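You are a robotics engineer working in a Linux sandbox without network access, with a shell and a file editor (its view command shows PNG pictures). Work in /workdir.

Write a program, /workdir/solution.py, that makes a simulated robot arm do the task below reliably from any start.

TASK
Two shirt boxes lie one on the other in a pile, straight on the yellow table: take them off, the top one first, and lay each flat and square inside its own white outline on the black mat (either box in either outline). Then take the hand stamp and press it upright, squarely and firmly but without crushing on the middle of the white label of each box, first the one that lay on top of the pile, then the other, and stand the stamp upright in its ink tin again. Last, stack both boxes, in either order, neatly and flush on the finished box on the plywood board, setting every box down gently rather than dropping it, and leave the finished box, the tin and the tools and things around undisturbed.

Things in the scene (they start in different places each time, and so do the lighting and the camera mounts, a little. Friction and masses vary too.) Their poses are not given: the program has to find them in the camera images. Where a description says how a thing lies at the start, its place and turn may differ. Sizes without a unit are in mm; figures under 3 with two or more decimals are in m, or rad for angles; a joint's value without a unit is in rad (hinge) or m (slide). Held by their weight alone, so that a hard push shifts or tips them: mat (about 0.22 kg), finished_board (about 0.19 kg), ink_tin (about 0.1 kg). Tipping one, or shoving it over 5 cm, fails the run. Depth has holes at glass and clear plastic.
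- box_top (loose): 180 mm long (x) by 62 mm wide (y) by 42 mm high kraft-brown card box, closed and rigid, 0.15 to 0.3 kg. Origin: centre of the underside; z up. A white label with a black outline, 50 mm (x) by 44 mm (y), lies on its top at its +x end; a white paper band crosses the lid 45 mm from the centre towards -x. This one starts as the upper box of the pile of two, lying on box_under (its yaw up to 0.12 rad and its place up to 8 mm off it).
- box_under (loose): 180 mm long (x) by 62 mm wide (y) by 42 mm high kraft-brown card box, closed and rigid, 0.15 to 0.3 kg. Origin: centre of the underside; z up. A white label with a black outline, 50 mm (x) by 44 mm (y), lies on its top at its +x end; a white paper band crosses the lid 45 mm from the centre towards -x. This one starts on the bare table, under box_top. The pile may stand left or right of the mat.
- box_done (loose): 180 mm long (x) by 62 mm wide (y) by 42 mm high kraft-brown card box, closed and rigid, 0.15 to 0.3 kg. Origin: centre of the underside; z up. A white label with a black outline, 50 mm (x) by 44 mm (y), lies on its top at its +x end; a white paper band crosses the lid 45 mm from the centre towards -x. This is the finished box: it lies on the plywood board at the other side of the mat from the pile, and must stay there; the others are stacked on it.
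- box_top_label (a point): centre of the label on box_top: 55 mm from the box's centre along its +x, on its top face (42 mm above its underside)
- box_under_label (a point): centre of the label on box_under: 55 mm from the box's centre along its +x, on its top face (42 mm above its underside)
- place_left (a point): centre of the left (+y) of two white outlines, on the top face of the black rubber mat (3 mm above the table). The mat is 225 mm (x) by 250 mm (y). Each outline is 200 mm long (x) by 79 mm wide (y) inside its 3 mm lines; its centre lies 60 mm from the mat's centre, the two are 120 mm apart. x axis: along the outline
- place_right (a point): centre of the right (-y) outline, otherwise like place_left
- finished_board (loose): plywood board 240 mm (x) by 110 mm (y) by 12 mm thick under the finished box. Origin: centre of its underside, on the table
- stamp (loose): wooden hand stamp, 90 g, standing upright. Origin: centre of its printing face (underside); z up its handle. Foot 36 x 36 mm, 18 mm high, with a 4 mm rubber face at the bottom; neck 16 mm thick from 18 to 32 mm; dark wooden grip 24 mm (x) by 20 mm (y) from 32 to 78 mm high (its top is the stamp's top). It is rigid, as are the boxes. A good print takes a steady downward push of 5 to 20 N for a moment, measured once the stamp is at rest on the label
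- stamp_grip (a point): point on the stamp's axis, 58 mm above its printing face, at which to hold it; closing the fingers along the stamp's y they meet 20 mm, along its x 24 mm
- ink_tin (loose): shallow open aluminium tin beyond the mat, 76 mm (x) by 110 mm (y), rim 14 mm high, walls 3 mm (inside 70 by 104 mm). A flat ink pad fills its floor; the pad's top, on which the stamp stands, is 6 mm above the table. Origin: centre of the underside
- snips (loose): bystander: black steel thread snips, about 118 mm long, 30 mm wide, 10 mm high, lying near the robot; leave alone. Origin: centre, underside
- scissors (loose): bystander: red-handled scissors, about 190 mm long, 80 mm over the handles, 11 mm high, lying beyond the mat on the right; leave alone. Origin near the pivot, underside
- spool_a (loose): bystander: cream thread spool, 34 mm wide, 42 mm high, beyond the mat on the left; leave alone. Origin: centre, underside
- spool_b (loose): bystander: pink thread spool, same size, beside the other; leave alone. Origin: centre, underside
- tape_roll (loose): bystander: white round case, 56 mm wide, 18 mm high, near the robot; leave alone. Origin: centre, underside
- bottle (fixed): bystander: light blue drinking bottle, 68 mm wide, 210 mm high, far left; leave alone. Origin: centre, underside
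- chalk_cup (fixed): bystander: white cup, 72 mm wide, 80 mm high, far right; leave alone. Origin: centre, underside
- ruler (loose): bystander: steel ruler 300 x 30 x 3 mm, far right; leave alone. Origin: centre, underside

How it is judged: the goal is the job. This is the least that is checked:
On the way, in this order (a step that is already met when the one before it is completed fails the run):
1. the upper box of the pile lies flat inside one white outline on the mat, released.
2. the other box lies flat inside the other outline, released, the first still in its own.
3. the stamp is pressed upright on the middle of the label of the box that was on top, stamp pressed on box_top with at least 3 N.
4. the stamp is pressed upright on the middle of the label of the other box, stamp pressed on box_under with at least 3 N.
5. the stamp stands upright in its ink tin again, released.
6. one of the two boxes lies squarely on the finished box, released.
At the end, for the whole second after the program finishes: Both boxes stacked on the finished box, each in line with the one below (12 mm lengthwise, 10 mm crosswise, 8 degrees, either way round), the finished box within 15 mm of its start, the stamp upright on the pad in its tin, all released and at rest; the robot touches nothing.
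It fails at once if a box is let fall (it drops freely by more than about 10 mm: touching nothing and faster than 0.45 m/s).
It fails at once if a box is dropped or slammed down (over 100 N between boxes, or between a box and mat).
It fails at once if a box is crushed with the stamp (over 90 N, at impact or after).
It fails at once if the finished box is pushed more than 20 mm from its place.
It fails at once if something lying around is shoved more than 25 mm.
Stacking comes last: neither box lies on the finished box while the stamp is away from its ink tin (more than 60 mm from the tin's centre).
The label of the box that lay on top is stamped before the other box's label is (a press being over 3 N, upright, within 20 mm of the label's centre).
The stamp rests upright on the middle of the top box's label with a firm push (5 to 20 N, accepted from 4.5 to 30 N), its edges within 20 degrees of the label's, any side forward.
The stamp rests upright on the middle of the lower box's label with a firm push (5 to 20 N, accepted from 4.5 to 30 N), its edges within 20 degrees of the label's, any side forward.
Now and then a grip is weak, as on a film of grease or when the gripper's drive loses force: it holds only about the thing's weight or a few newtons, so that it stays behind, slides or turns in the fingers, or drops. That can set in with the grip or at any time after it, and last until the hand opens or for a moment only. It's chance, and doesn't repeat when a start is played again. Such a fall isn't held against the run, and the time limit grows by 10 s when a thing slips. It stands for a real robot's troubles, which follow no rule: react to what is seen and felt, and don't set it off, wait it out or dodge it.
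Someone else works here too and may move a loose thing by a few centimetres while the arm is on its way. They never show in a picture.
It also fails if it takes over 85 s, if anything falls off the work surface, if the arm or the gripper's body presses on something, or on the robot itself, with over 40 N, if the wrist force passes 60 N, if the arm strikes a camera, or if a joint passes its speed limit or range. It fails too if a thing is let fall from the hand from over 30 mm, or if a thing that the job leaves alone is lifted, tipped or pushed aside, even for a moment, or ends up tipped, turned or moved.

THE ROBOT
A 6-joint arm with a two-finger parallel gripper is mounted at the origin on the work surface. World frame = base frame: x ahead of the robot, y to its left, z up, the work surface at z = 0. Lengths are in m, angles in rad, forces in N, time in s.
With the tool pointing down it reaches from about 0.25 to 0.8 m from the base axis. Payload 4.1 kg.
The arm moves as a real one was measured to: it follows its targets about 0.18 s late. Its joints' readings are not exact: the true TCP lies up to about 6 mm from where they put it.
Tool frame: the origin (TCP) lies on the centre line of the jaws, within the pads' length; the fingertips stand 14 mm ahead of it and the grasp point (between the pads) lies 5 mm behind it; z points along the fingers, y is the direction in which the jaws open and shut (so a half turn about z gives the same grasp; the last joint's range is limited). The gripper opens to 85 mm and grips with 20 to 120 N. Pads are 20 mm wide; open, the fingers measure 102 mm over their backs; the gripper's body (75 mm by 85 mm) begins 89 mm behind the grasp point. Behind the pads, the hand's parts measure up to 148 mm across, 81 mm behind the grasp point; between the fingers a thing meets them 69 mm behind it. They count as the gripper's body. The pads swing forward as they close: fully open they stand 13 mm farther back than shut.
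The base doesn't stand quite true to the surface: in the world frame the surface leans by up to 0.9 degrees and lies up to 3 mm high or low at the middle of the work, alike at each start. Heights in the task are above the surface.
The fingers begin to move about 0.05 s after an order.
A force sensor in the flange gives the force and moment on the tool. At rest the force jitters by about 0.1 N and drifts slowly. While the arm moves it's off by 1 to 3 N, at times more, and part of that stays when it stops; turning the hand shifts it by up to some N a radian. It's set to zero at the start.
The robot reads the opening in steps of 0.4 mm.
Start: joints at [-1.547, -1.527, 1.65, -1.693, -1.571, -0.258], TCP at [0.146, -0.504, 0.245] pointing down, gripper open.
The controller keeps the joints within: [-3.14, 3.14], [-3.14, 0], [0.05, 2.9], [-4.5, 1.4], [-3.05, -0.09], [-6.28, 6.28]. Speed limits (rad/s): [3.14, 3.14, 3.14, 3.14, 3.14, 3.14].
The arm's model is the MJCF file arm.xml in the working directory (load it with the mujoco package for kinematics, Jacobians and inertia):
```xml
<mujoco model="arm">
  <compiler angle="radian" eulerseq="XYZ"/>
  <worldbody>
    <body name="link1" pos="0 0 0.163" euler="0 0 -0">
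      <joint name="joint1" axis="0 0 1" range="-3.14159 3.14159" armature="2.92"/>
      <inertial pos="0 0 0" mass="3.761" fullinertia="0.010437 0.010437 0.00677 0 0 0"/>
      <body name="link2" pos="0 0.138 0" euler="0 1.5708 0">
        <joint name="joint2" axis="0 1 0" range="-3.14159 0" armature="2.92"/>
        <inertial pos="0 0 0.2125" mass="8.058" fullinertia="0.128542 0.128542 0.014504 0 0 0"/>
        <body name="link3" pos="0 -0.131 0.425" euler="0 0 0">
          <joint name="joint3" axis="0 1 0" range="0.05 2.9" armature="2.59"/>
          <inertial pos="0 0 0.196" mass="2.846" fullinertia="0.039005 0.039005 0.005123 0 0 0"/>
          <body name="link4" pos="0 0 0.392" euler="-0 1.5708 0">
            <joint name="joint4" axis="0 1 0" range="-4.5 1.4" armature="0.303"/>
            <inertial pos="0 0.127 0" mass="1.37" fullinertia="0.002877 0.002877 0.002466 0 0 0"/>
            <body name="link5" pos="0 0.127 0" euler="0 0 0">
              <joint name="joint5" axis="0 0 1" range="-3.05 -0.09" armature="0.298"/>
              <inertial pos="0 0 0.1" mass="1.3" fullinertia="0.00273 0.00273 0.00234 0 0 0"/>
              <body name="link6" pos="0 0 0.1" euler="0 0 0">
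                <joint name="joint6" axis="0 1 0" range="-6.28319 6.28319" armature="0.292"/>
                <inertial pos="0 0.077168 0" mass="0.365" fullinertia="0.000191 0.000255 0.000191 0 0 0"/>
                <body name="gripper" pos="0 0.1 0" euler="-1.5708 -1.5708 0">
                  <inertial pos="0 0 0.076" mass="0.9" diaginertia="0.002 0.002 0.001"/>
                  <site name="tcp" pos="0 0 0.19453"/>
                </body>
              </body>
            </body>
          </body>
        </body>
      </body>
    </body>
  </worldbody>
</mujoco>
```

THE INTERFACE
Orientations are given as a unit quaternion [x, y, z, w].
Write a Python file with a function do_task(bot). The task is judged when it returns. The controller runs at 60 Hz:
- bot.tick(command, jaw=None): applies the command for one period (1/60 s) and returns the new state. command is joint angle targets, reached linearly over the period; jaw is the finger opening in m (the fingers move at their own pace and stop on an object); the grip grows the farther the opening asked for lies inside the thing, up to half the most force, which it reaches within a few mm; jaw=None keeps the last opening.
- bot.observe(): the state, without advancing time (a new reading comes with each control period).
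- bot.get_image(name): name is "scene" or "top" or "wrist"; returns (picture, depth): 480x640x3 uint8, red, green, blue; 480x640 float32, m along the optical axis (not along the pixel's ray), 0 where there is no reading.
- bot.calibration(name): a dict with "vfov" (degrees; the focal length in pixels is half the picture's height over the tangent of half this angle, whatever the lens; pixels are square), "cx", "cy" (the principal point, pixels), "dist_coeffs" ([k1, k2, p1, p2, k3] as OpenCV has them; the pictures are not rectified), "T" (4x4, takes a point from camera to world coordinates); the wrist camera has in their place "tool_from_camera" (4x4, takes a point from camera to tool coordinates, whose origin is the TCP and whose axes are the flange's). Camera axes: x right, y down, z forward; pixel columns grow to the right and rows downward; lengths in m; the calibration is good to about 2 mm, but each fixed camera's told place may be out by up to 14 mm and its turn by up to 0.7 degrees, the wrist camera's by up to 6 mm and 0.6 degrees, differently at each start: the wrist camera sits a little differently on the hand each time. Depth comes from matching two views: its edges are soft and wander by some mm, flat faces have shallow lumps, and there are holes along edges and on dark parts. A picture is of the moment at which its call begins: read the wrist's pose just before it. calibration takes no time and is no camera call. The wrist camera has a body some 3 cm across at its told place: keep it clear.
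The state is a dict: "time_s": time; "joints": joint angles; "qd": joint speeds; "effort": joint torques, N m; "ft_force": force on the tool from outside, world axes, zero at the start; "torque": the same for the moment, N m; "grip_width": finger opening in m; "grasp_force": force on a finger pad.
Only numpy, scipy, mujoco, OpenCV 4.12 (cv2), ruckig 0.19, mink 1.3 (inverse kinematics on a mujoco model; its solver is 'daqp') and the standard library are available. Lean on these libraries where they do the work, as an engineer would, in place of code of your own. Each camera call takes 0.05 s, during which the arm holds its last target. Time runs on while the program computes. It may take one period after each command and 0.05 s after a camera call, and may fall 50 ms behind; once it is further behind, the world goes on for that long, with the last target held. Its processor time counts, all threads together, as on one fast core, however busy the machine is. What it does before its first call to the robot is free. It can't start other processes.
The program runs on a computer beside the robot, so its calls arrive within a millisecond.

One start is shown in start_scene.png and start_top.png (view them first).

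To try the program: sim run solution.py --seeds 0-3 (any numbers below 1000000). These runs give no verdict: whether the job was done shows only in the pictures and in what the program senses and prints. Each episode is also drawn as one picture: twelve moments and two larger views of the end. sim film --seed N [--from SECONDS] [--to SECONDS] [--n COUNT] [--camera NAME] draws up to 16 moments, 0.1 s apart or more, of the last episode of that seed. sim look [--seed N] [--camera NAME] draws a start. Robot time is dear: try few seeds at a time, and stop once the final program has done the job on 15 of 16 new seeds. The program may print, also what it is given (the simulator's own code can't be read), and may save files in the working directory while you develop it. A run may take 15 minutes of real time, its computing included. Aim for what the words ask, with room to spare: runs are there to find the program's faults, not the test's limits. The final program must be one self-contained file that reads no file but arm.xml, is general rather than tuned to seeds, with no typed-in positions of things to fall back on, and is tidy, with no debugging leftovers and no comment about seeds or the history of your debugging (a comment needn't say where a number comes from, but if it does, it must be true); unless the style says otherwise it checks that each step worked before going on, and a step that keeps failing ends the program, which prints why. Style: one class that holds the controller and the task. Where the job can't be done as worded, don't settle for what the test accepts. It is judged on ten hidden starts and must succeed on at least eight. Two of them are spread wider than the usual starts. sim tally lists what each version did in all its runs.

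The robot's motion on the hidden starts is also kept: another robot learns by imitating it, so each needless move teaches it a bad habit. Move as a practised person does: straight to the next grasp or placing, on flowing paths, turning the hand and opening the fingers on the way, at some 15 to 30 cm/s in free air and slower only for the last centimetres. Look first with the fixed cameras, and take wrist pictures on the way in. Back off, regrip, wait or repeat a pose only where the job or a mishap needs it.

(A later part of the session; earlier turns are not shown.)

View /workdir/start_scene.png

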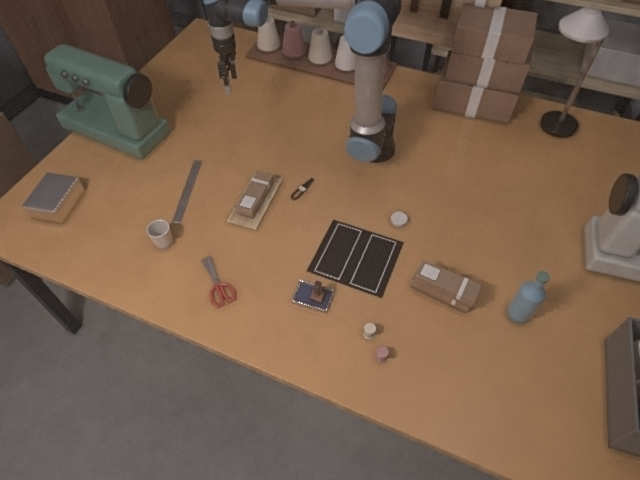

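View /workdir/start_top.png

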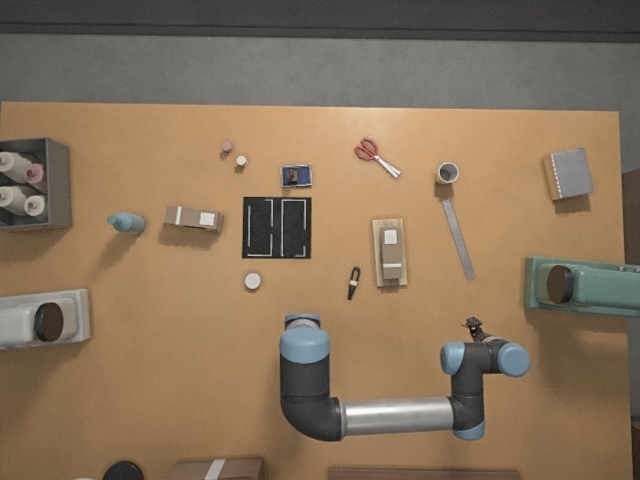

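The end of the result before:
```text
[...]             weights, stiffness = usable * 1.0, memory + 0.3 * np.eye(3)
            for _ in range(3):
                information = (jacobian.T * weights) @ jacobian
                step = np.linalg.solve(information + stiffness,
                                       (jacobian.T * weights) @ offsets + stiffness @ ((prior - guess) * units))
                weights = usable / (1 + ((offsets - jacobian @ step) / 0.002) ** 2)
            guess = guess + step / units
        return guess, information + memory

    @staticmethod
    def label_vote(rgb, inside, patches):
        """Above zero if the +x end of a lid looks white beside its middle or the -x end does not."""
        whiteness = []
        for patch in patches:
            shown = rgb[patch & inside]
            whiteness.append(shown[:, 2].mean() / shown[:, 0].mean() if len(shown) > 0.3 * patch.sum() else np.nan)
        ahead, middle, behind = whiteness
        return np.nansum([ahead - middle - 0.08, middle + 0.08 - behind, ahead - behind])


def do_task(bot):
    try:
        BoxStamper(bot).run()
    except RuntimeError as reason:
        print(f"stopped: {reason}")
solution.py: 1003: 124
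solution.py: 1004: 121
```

```bash
cd /workdir && cat -n solution.py | sed -n 1,560p
```

```bash
cd /workdir && cat -n solution.py | sed -n 560,1100p
```

```bash
cd /workdir && cat mkdev.py fault.py plans.txt ed.py; ls; sim tally
```

```text
     1	"""Lay two shirt boxes on the mat, stamp their labels and stack them on the finished box.
     2	
     3	The fixed cameras give the layout. Wrist pictures taken on the move keep the pose of
     4	everything in view, and of the thing in the hand, up to date, and each move bends towards
     5	the newest estimate of its goal. Every setting down ends on the force sensor.
     6	
     7	The "hand" frame is the tool frame turned half about x, so that its z points up. The frame
     8	of a thing has its origin in the middle of its underside. Units are m, rad, N and s.
     9	"""
    10	from collections import deque
    11	from contextlib import suppress
    12	from functools import partial
    13	from itertools import count, product
    14	from types import SimpleNamespace
    15	
    16	import cv2
    17	import mink
    18	import mujoco
    19	import numpy as np
    20	import ruckig
    21	from scipy.optimize import least_squares
    22	from scipy.spatial import ConvexHull, cKDTree
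    23	from scipy.spatial.transform import Rotation
    24	
    25	DT = 1 / 60
    26	FLIP = np.diag([1.0, -1.0, -1.0, 1.0])
    27	
    28	# Things. A face is the flat rectangle a thing is found by: length, width, height.
    29	BOX = (0.180, 0.062, 0.042)
    30	FACES = {"box": BOX, "mat": (0.225, 0.250, 0.003), "tin": (0.072, 0.106, 0.006),
    31	         "stamp": (0.036, 0.036, 0.018)}
    32	STAMP_HEIGHT = 0.078
    33	# Solids as blocks about the z axis: half length, half width, bottom, top.
    34	SOLIDS = {"box": [(0.090, 0.031, 0.0, 0.042)],
    35	          "stamp": [(0.018, 0.018, 0.0, 0.018), (0.008, 0.008, 0.018, 0.032),
    36	                    (0.012, 0.010, 0.032, STAMP_HEIGHT)]}
    37	LABEL_OFFSET = 0.055
    38	OUTLINE = (0.203, 0.082)  # along the middle of its lines
    39	OUTLINE_OFFSET = 0.060
    40	BOARD_HEIGHT = 0.012
    41	CLUTTER_HEIGHT = 0.018
    42	
    43	# Hand. Its parts are blocks in the hand frame: fingers, linkage, body, camera.
    44	HAND_PARTS = [((-0.012, -0.052, -0.014), (0.012, 0.052, 0.030)),
    45	              ((-0.020, -0.068, 0.030), (0.020, 0.068, 0.060)),
    46	              ((-0.038, -0.075, 0.060), (0.038, 0.075, 0.200)),
    47	              ((0.040, -0.025, 0.150), (0.100, 0.025, 0.200))]
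    48	OPEN = 0.085
    49	FINGERTIP_CORNER = np.array([0.010, 0.0, -0.001])
    50	# TCP height over the underside; opening on the way in and the room it leaves; opening asked for to
    51	# grip; least and greatest reading with the thing between the pads; turn that gives the same grasp.
    52	GRASPS = {"box": SimpleNamespace(height=0.017, ready=OPEN, play=0.005, shut=0.045, widths=(0.055, 0.066),
    53	                                 turn=np.pi),
    54	          "stamp": SimpleNamespace(height=0.053, ready=0.060, play=0.010, shut=0.004, widths=(0.013, 0.027),
    55	                                   turn=np.pi / 2)}
    56	FIRM_GRIP = 45.0
    57	FALLEN = 0.7  # a thing that leans more has to be righted before it is gripped
    58	
    59	# Motion.
    60	CRUISE = 0.27
    61	ACCELERATION = 1.0
    62	CREEP = 0.007
    63	CREEP_LENGTH = 0.0035
    64	POSE_SCALE = np.array([1, 1, 1, 0.17, 0.4, 0.4])  # path length per m of travel and per rad of turning
    65	CORNER_RADIUS = 0.045
    66	HEADROOM = 0.022
    67	INNER_REACH = 0.32
    68	PICTURE_TICKS = 8
    69	PRESS = 11.0
    70	PRESS_TIME = 0.6
    71	TRIES = 5
    72	
    73	# Vision.
    74	BLEED = 1.4  # pixels by which a near edge spreads in a depth picture
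    75	SEARCH = 0.07  # how far from its last place a thing is looked for in each picture
    76	
    77	
    78	def frame(x=0.0, y=0.0, z=0.0, yaw=0.0, pitch=0.0, roll=0.0):
    79	    matrix = np.eye(4)
    80	    matrix[:3, :3] = Rotation.from_euler("ZYX", [yaw, pitch, roll]).as_matrix()
    81	    matrix[:3, 3] = x, y, z
    82	    return matrix
    83	
    84	
    85	def unframe(matrix, near_yaw=0.0):
    86	    """The six arguments of frame(), with the yaw within half a turn of near_yaw."""
    87	    pose = np.r_[matrix[:3, 3], Rotation.from_matrix(matrix[:3, :3]).as_euler("ZYX")]
    88	    pose[3] = near_yaw + wrap(pose[3] - near_yaw, 2 * np.pi)
    89	    return pose
    90	
    91	
    92	def wrap(angle, period):
    93	    return (angle + period / 2) % period - period / 2
    94	
    95	
    96	def apply(matrix, points):
    97	    return points @ matrix[:3, :3].T + matrix[:3, 3]
    98	
    99	
   100	def tilt(matrix):
   101	    return np.arccos(np.clip(matrix[2, 2], -1, 1))
   102	
   103	
   104	def corners(low, high):
   105	    return np.array(list(product(*zip(low, high))))
   106	
   107	
   108	def morph(mask, operation, size):
   109	    return cv2.morphologyEx(mask.astype(np.uint8), operation, np.ones((size, size), np.uint8)) > 0
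   110	
   111	
   112	def robust_fit(columns, values, bounds):
   113	    """Linear least squares, repeated on the points within each bound of the last fit."""
   114	    near = np.abs(values - np.median(values)) < bounds[0]
   115	    for bound in bounds[1:]:
   116	        solution = np.linalg.lstsq(columns[near], values[near], rcond=None)[0]
   117	        near = np.abs(values - columns @ solution) < bound
   118	    return solution, near
   119	
   120	
   121	def solid_distance(kind, points):
   122	    """Signed distance of points, given in the thing's frame, from its surface."""
   123	    distances = []
   124	    for half_x, half_y, bottom, top in SOLIDS[kind]:
   125	        beyond = np.abs(points - [0, 0, (bottom + top) / 2]) - [half_x, half_y, (top - bottom) / 2]
   126	        distances.append(np.linalg.norm(np.maximum(beyond, 0), axis=-1) + np.minimum(beyond.max(-1), 0))
   127	    return np.min(distances, axis=0)
   128	
   129	
   130	def edge_error(slant):
   131	    """How far out a lid's edge shows in the depth picture, seen at a slant (over 0: from outside)."""
   132	    return np.clip(0.0035 * slant - 0.0003, -0.0016, 0.003)
   133	
   134	
   135	def coloured_like(kind, rgb):
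   136	    """The mat and the ink pad are neither yellow nor bright; other faces go by height alone."""
   137	    if kind in SOLIDS:
   138	        return np.ones(rgb.shape[:2], bool)
   139	    red, blue = rgb[..., 0].astype(int), rgb[..., 2].astype(int)
   140	    return morph((red - blue < 31) & (red < 160), cv2.MORPH_CLOSE, 5)
   141	
   142	
   143	def footprint(plane, half, cell, pose, size, margin=0.0):
   144	    """Cells of a square grid in a plane that lie within a rectangle at pose."""
   145	    x = np.arange(-half, half + 1, dtype=np.float32) * cell
   146	    y = x[:, None]
   147	    (a, b, _, c), (d, e, _, f) = (np.linalg.inv(pose) @ plane)[:2].tolist()
   148	    return ((np.abs(a * x + (b * y + c)) < size[0] / 2 + margin)
   149	            & (np.abs(d * x + (e * y + f)) < size[1] / 2 + margin))
   150	
   151	
   152	class BoxStamper:
   153	    def __init__(self, bot):
   154	        cv2.setNumThreads(1)
   155	        model = mujoco.MjModel.from_xml_path("arm.xml")
   156	        self.measured = mink.Configuration(model)
   157	        self.commanded = mink.Configuration(model)
   158	        self.reach = mink.FrameTask("tcp", "site", position_cost=1.0, orientation_cost=1.0)
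   159	        self.joint_limits = [mink.ConfigurationLimit(model)]
   160	        self.blend = ruckig.Ruckig(6)
   161	        self.bot = bot
   162	        self.cameras = {name: self.camera(bot.calibration(name)) for name in ("top", "scene", "wrist")}
   163	        self.state = bot.observe()
   164	        self.commanded.update(self.state["joints"])
   165	        self.pose = unframe(self.hand())
   166	        self.jaw = OPEN
   167	        self.forces = deque([self.state["ft_force"]], maxlen=20)
   168	        self.things = []
   169	        self.obstacles = np.zeros((0, 3))
   170	        self.surveyed, self.survey_errors = {}, []
   171	        self.held = None
   172	        self.grip = np.eye(4)  # pose of the held thing in the hand frame
   173	        self.first_grip = np.eye(4)
   174	        self.source = np.eye(4)  # where the held thing was picked up
   175	
   176	    # ---------------------------------------------------------------- the task
   177	
   178	    def run(self):
   179	        self.calibrate_wrist()
   180	        upper, lower, finished, mat, self.tin, stamp = self.survey()
   181	
   182	        # The far outline is filled and cleared first, so no box is carried over the other.
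   183	        side = np.sign((np.linalg.inv(mat.pose) @ upper.pose)[1, 3])
   184	        far = self.site(mat, (0.006, 0.005), y=-side * OUTLINE_OFFSET)
   185	        near = self.site(mat, (0.006, 0.005), y=side * OUTLINE_OFFSET)
   186	        self.place(upper, far)
   187	        self.place(lower, near)
   188	        self.place(upper, far, slack=0.002)
   189	
   190	        for box in (upper, lower):
   191	            self.stamp_label(stamp, box)
   192	        self.place(stamp, self.site(self.tin, (0.008, 0.025)))
   193	
   194	        self.place(upper, self.site(finished, (0.006, 0.006)))
   195	        top = self.site(upper, (0.006, 0.006))
   196	        for _ in range(TRIES):
   197	            self.place(lower, top)
   198	            self.look_from(frame(*self.pose + [0, 0, 0.07, 0, 0, 0]), lower)
   199	            if self.lies_at(lower, top, slack=0.002):
   200	                return
   201	        raise RuntimeError("the last box does not stay on the stack")
   202	
   203	    @staticmethod
   204	    def site(base, tolerance, x=0.0, y=0.0):
   205	        """A place on the face of base, and how far along and across a thing may lie off it."""
   206	        return SimpleNamespace(base=base, tolerance=np.array(tolerance),
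   207	                               pose=lambda: base.pose @ frame(x, y, FACES[base.kind][2]))
   208	
   209	    @staticmethod
   210	    def lies_at(thing, site, slack=0.0):
   211	        offset = np.linalg.inv(site.pose()) @ thing.pose
   212	        x, y, z, yaw = unframe(offset)[:4]
   213	        swing = FACES[thing.kind][0] / 2 * abs(wrap(yaw, GRASPS[thing.kind].turn))
   214	        return (not thing.lost and np.all([abs(x), abs(y) + swing] < site.tolerance + slack)
   215	                and abs(z) < 0.005 + slack and tilt(offset) < 0.08)
   216	
   217	    def place(self, thing, site, slack=0.0):
   218	        """Bring a thing to a site, until it is seen lying there released."""
   219	        for attempt in range(TRIES + 1):
   220	            if self.held is None and self.lies_at(thing, site, slack):
   221	                return
   222	            if attempt < TRIES and self.fetch(thing) and self.deliver(site):
   223	                self.release(site.base)
   224	        raise RuntimeError(f"could not put the {thing.name} on the {site.base.name}")
   225	
   226	    def stamp_label(self, stamp, box):
   227	        for _ in range(TRIES):
   228	            if not self.fetch(stamp):
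   229	                continue
   230	            label = self.site(box, (0.004, 0.005), x=np.copysign(LABEL_OFFSET, box.label))
   231	            if not self.deliver(label):
   232	                continue
   233	            if not self.press():
   234	                print("the stamp slides in the fingers: gripping it anew")
   235	                self.release(box)
   236	            elif self.lies_at(stamp, label):
   237	                return
   238	        raise RuntimeError(f"could not stamp the {box.name}")
   239	
   240	    # ---------------------------------------------------------------- handling
   241	
   242	    def fetch(self, thing):
   243	        """Grip a thing where it lies, unless it is in the hand already."""
   244	        if self.held is thing:
   245	            return True
   246	        if thing.lost:
   247	            self.search(thing)
   248	        if tilt(thing.pose) > FALLEN:
   249	            print(f"the {thing.name} has fallen over")
   250	            (self.stand_up if thing.kind == "stamp" else self.tip_back)(thing)
   251	            return False
   252	        grasp = GRASPS[thing.kind]
   253	        self.grip = frame(z=-grasp.height)
   254	        outcome = self.move(lambda: thing.pose, grasp.turn, sight=thing, grasp=grasp)
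   255	        if outcome != "arrived":
   256	            print(f"reaching for the {thing.name}: {outcome}")
   257	            thing.lost = True
   258	            return False
   259	        return self.take(thing)
   260	
   261	    def take(self, thing):
   262	        """Close the fingers on a thing. True if it is held firmly."""
   263	        grasp = GRASPS[thing.kind]
   264	        self.close(grasp)
   265	        self.held, self.source = thing, thing.pose
   266	        x, _, z, yaw = unframe(np.linalg.inv(self.hand()) @ thing.pose)[:4]
   267	        self.grip = frame(x, 0, z, 0, unframe(self.grip)[4])
   268	        if thing.kind == "box":
   269	            self.held_turn = frame(yaw=yaw - wrap(yaw, np.pi))
   270	        else:  # the opening tells which two sides of the handle the fingers have met
   271	            self.held_turn = frame(yaw=np.pi / 2 * (self.state["grip_width"] > 0.020))
   272	        self.look()
   273	        self.first_grip = self.grip
   274	        if self.dropped() or not self.firm():
   275	            print(f"no firm grip on the {thing.name}")
   276	            self.release()
   277	        return self.held is thing
   278	
   279	    def close(self, grasp):
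   280	        """Squeeze gradually, rising a little: the pads swing forward and would push the thing down."""
   281	        self.wait(0.3, until=lambda: np.linalg.norm(self.hand()[:3, 3] - self.pose[:3]) < 0.005)
   282	        self.jaw = grasp.widths[1] - 0.002
   283	        self.wait(0.4, until=lambda: self.state["grip_width"] < self.jaw + 0.010)
   284	        ceiling = self.pose[2] + 0.002
   285	        for _ in range(round(0.5 / DT)):
   286	            self.jaw = max(self.jaw - 0.06 * DT, grasp.shut)
   287	            self.pose[2] = min(self.pose[2] + 0.010 * DT, ceiling)
   288	            self.step()
   289	            if self.firm():
   290	                break
   291	        self.jaw = grasp.shut
   292	
   293	    def deliver(self, site, turn=None):
   294	        """Carry the held thing to a site and lower it until it rests there, still gripped."""
   295	        thing, began = self.held, self.state["time_s"]
   296	        turn = turn or GRASPS[thing.kind].turn
   297	        for _ in range(2 * TRIES):
   298	            outcome = self.move(site.pose, turn, sight=site.base, since=began, landing=True)
   299	            if outcome == "arrived" and self.touch_down(site.pose()):
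   300	                return True
   301	            if outcome == "the grip gives":
   302	                self.wait(0.1)
   303	                self.look()
   304	            if self.dropped():
   305	                print(f"the {thing.name} fell out of the hand")
   306	                self.held, thing.lost, self.jaw = None, True, GRASPS[thing.kind].ready
< truncated lines 307-310 >
...z = site.pose()[:3, 3]
   311	                self.look_from(frame(x, y, z + 0.13, self.pose[3]) @ frame(y=0.08), site.base)
   312	            elif self.just_lifted() and (not self.firm() or self.has_slid(self.first_grip, 0.010)):
   313	                if self.put_back():
   314	                    return False
   315	        return False
   316	
   317	    def put_back(self):
   318	        """Set the held thing down again on what it came from, to grip it anew."""
   319	        x, y, z, yaw = unframe(self.held.pose @ np.linalg.inv(self.held_turn))[:4]
   320	        rest = frame(x, y, self.source[2, 3], yaw)
   321	        if z - rest[2, 3] > 0.002:
   322	            if self.move(lambda: rest, 2 * np.pi, landing=True) != "arrived" or not self.touch_down(rest):
   323	                return False
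   324	        self.release()
   325	        return True
   326	
   327	    def touch_down(self, rest):
   328	        """Creep down to first contact. True if the held thing then lies at the height of rest."""
   329	        floor = self.pose[2] - CREEP_LENGTH - 0.005
   330	        while self.pose[2] > floor and not self.dropped():
   331	            self.unloaded = np.median([force[2] for force in self.forces])
   332	            if self.state["ft_force"][2] - self.unloaded < 2.0:
   333	                self.pose[2] -= CREEP * DT
   334	                self.step()
   335	                continue
   336	            # The arm lags its target, so the target is taken back to where the arm is.
   337	            self.pose[2] = self.hand()[2, 3]
   338	            self.wait(2 * DT)
   339	            if self.state["ft_force"][2] - self.unloaded > 1.5:
   340	                break
   341	        self.look()
   342	        return not self.dropped() and abs(self.held.pose[2, 3] - rest[2, 3]) < 0.004
   343	
   344	    def press(self):
   345	        """Hold a steady push with the stamp. False if it gives way in the fingers."""
   346	        start, steady = self.hand()[2, 3], 0.0
   347	        self.pose[2] -= 0.00025
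   348	        for _ in range(round(3.0 / DT)):
   349	            error = PRESS - (self.state["ft_force"][2] - self.unloaded)
   350	            steady = steady + DT if abs(error) < 4.0 else 0.0
   351	            if steady > PRESS_TIME or start - self.hand()[2, 3] > 0.002:
   352	                break
   353	            self.pose[2] -= 0.0002 * np.clip(error, -20, 20) * DT
   354	            self.step()
   355	        self.look()
   356	        return steady > PRESS_TIME
   357	
   358	    def release(self, base=None):
   359	        """Open the fingers and see where the thing has come to lie."""
   360	        thing, width = self.held, self.state["grip_width"]
   361	        self.held, self.jaw = None, GRASPS[thing.kind].ready
   362	        self.wait(0.5, until=lambda: self.state["grip_width"] > min(width + 0.010, self.jaw - 0.002))
   363	        thing.pose, thing.certainty = frame(*unframe(thing.pose)[:4]), np.zeros((3, 3))
   364	        view = self.look(thing, base)
   365	        thing.lost = thing.seen < view.time
   366	
   367	    def firm(self):
   368	        return self.state["grasp_force"] > FIRM_GRIP
   369	
   370	    def dropped(self):
   371	        if self.held is None:
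   372	            return False
   373	        least, most = GRASPS[self.held.kind].widths
   374	        top = apply(self.grip, np.array([0, 0, SOLIDS[self.held.kind][-1][3]]))
   375	        return not least < self.state["grip_width"] < most or top[2] < -0.02
   376	
   377	    def has_slid(self, earlier_grip, distance):
   378	        x, _, z, _, pitch, _ = unframe(np.linalg.inv(earlier_grip) @ self.grip)
   379	        return max(np.hypot(x, z), FACES[self.held.kind][0] / 2 * abs(pitch)) > distance
   380	
   381	    def just_lifted(self):
   382	        return np.linalg.norm((self.hand() @ self.grip - self.source)[:2, 3]) < 0.015
   383	
   384	    def look_from(self, hand, *wanted):
   385	        self.move(lambda: hand @ self.grip, 2 * np.pi)
   386	        self.wait(0.15)
   387	        return self.look(*wanted)
   388	
   389	    def search(self, thing):
   390	        """Find a lost thing: from where the hand is, from higher up, then with the fixed cameras."""
   391	        self.wait(0.4)
   392	        if self.locate(self.picture("wrist"), thing) and tilt(thing.pose) < FALLEN:
   393	            return
   394	        x, y = thing.pose[:2, 3]
   395	        if self.locate(self.look_from(frame(x, y, 0.22, self.pose[3]) @ frame(x=-0.03)), thing):
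   396	            return
   397	        for name in ("scene", "top"):
   398	            points = self.stray_points(self.fixed_picture(name), thing, 0.5, 0.025)
   399	            if points is not None:
   400	                x, y = thing.pose[:2, 3] = np.median(points[:, :2], axis=0)
   401	                if self.locate(self.look_from(frame(x, y, 0.22, self.pose[3]) @ frame(x=-0.03)), thing):
   402	                    return
   403	        raise RuntimeError(f"the {thing.name} is not to be found")
   404	
   405	    def stand_up(self, stamp):
   406	        """Grip the lying stamp with the hand leaning one way; stand it in its tin leaning the other."""
   407	        x, y, z = stamp.pose[:3, 2]
   408	        heading = np.arctan2(y, x)
   409	        stamp.pose = frame(*stamp.pose[:3, 3], heading, np.arccos(z))
   410	        hand = frame(*apply(stamp.pose, np.array([0, 0, 0.055])) + [0, 0, 0.005], heading, np.radians(30))
   411	        if np.all(np.abs(np.linalg.inv(self.tin.pose) @ hand)[:2, 3] < np.array(FACES["tin"][:2]) / 2 + 0.03):
   412	            hand[2, 3] = max(hand[2, 3], self.tin.pose[2, 3] + 0.031)  # fingertips clear of the rim
   413	        self.grip, self.jaw = np.linalg.inv(hand) @ stamp.pose, 0.042
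   414	        fingers = apply(hand, corners((-0.010, -0.030, -0.014), (0.010, 0.030, 0.020)))
   415	        for box in self.things:
   416	            if box.kind == "box" and solid_distance("box", apply(np.linalg.inv(box.pose), fingers)).min() < 0.002:
   417	                raise RuntimeError(f"the fallen stamp lies too close to the {box.name} to be gripped")
   418	        stamp.lost = self.move(lambda: stamp.pose, 2 * np.pi, landing=True) != "arrived"
   419	        if stamp.lost or not self.take(stamp):
   420	            return
   421	        # Leaning to the side keeps the tin in reach and the forearm off the boxes.
   422	        x, y, z = self.tin.pose[:3, 3]
   423	        outward = np.arctan2(y, x)
   424	        rest = frame(x, y, z + FACES["tin"][2], outward + np.copysign(np.pi / 2, np.sin(heading - outward)))
   425	        if self.deliver(SimpleNamespace(base=None, pose=lambda: rest), 2 * np.pi):
   426	            self.release()
   427	            stamp.lost = False
   428	        elif self.held is stamp:
   429	            raise RuntimeError("could not stand the stamp up")
   430	
   431	    def tip_back(self, box):
   432	        """Nudge a box that lies on its side at its upper edge, so that it tips onto its bottom."""
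   433	        centre, lidward = apply(box.pose, np.array([0, 0, BOX[2] / 2])), box.pose[:3, 2] * [1, 1, 0]
   434	        pivot, arm = centre - BOX[2] / 2 * lidward - [0, 0, BOX[1] / 2], (BOX[2], BOX[1] - 0.008)
   435	        # The back of the shut fingertips comes up to the box and follows its arc past the balance.
   436	        arc = [(arm[0] + gap, arm[1]) for gap in np.arange(0.015, 0, -0.001)]
   437	        arc += [frame(yaw=turn)[:2, :2] @ arm for turn in np.arange(0, 0.8, 0.015)]
   438	        way = [pivot + (out + 0.008) * lidward + [0, 0, up + 0.014] for out, up in arc]
   439	        start = frame(*way[0], np.arctan2(box.pose[1, 0], box.pose[0, 0]))
   440	        self.grip, self.jaw = np.eye(4), 0.0
   441	        if self.move(lambda: start, np.pi) == "arrived":
   442	            free = self.state["ft_force"]
   443	            for point in way:
   444	                if np.linalg.norm(self.state["ft_force"] - free) > 15.0:
   445	                    break
   446	                self.pose[:3] = point
   447	                self.step()
   448	            self.wait(0.2)
   449	        above = frame(*self.pose + [0, 0, 0.07, 0, 0, 0])
   450	        self.move(lambda: above, 2 * np.pi)
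   451	        self.jaw, box.lost = OPEN, True
   452	
   453	    # ---------------------------------------------------------------- motion
   454	
   455	    def hand(self):
   456	        self.measured.update(self.state["joints"])
   457	        return self.measured.get_transform_frame_to_world("tcp", "site").as_matrix() @ FLIP
   458	
   459	    def step(self):
   460	        """Command self.pose and self.jaw for one period."""
   461	        self.reach.set_target(mink.SE3.from_matrix(frame(*self.pose) @ FLIP))
   462	        for _ in range(2):
   463	            velocity = mink.solve_ik(self.commanded, [self.reach], 1.0, "daqp", 1e-5, limits=self.joint_limits)
   464	            self.commanded.integrate_inplace(velocity, 1.0)
   465	        self.forces.append(self.state["ft_force"])
   466	        self.state = self.bot.tick(self.commanded.q, self.jaw)
   467	
   468	    def wait(self, seconds, until=lambda: False):
   469	        for _ in range(round(seconds / DT)):
   470	            if until():
   471	                return
   472	            self.step()
   473	
   474	    def halt(self, lift=0.0):
   475	        """Stop short: at once in height, within a fraction of the arm's lag sideways."""
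   476	        actual = unframe(self.hand(), self.pose[3])
   477	        self.pose = actual + [0.5, 0.5, 0, 0.5, 0.5, 0.5] * (self.pose - actual) + [0, 0, lift, 0, 0, 0]
   478	
   479	    def move(self, target, turn, sight=None, since=None, landing=False, grasp=None):
   480	        """Bring the grip frame to target(), give or take a multiple of turn, in one sweep.
   481	
   482	        The target is read again after every picture. The hand passes the gate above it only
   483	        when lined up and when the thing `sight` has been seen (`since`, or on this move).
   484	        A landing ends just short of the target, at creeping speed. Returns how it ended.
   485	        """
   486	        def goal(spin, near_yaw):
   487	            pose = unframe(target() @ frame(yaw=spin) @ np.linalg.inv(self.grip), near_yaw)
   488	            return pose + [0, 0, CREEP_LENGTH * landing, 0, 0, 0]
   489	
   490	        began, carrying = self.state["time_s"], self.held is not None
   491	        spins = np.arange(0, 2 * np.pi - 0.1, turn)
   492	        spins = sorted(spins, key=lambda spin: abs(goal(spin, self.pose[3])[3] - self.pose[3]))[:2]
   493	        path, spin = min(((self.plan(goal(spin, self.pose[3]), landing), spin) for spin in spins),
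   494	                         key=lambda option: option[0].cost)
   495	        end, length = path.poses[-1], path.along[-1]
   496	
   497	        # Changes of the goal are blended in as a shift of the rest of the path.
   498	        shift, trajectory = ruckig.InputParameter(6), ruckig.Trajectory(6)
   499	        shift.synchronization = ruckig.Synchronization.No
   500	        shift.max_velocity = [0.12, 0.12, 0.12, 0.8, 0.4, 0.4]
   501	        shift.max_jerk = [10.0] * 3 + [50.0] * 3
   502	        wanted, along, speed, waited = np.zeros(6), 0.0, 0.0, 0.0
   503	        lever = 0.0 if sight is None else FACES[(self.held or sight).kind][0] / 2
   504	        play = grasp.play if grasp else 0.003
   505	
   506	        def advance(seconds):
   507	            nonlocal along, speed, waited
   508	            gap = wanted - shift.current_position
   509	            miss = np.hypot(*gap[:2]) + lever * np.abs(gap[3:]).sum()
   510	            in_sight = sight is None or (sight.sure and sight.seen >= (since or began))
   511	            lined_up = in_sight and miss < (play if along <= path.gate else play + 0.003)
   512	            stop = length if lined_up else path.gate
   513	            final = CREEP if landing and lined_up else 0.0
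   514	            allowed = min(np.interp(along + speed * seconds, path.along, path.speeds),
   515	                          np.sqrt(final ** 2 + 2 * ACCELERATION * abs(stop - along)),
   516	                          abs(stop - along) / seconds + final)
   517	            speed += np.clip(np.sign(stop - along) * allowed - speed,
   518	                             -2 * ACCELERATION * seconds, ACCELERATION * seconds)
   519	            along = np.clip(along + speed * seconds, 0, length)
   520	            waited += seconds * (not lined_up and abs(along - path.gate) < 0.001)
   521	            if along >= path.leave and (lined_up or along <= path.gate + 0.002):
   522	                shift.target_position = wanted
   523	                self.jaw = grasp.ready if grasp else self.jaw
   524	            haste = 1.0 if path.gate - along < 0.15 else 0.25
   525	            shift.max_acceleration = [0.8 * haste] * 3 + [4.0 * haste] * 3
   526	            with suppress(ruckig.RuckigError):  # no solution this once: the shift pauses
   527	                self.blend.calculate(shift, trajectory)
   528	                shift.current_position, shift.current_velocity, shift.current_acceleration = trajectory.at_time(seconds)
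   529	            self.pose = np.array([np.interp(along, path.along, column) for column in path.poses.T])
   530	            self.pose += shift.current_position
   531	            if landing and along > path.gate:
   532	                self.pose[2] = max(self.pose[2], min(end[2] + wanted[2], self.hand()[2, 3]))
   533	            return along >= length - 1e-5 and miss < 0.001 and abs(gap[2]) < 0.001
   534	
   535	        for tick in count(1):
   536	            grip, was_firm = self.grip, self.firm()
   537	            closing_in = landing and along > max(path.gate + 0.001, length - 0.008)
   538	            watching = sight is not None and self.in_view(sight)
   539	            if closing_in or tick % (PICTURE_TICKS if watching else 2 * PICTURE_TICKS) or not (watching or carrying):
   540	                arrived = advance(DT)
   541	                self.step()
   542	            else:
   543	                # A picture holds the target for three periods: lead by half of them.
   544	                advance(2.5 * DT)
   545	                self.step()
   546	                self.look(sight)
   547	                wanted = goal(spin, end[3]) - end
   548	                advance(1.5 * DT)
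   549	                arrived = False
   550	
   551	            push = self.state["ft_force"] - np.median(self.forces, axis=0)
   552	            if closing_in and push[2] > 3.0:
   553	                return "arrived"
   554	            if np.linalg.norm(push) > 14.0 and self.state["time_s"] > began + 0.4:
   555	                self.halt(lift=0.003)
   556	                self.wait(0.2)
   557	                return "blocked"
   558	            if self.dropped():
   559	                self.halt(lift=0.003)
   560	                return "dropped"
```

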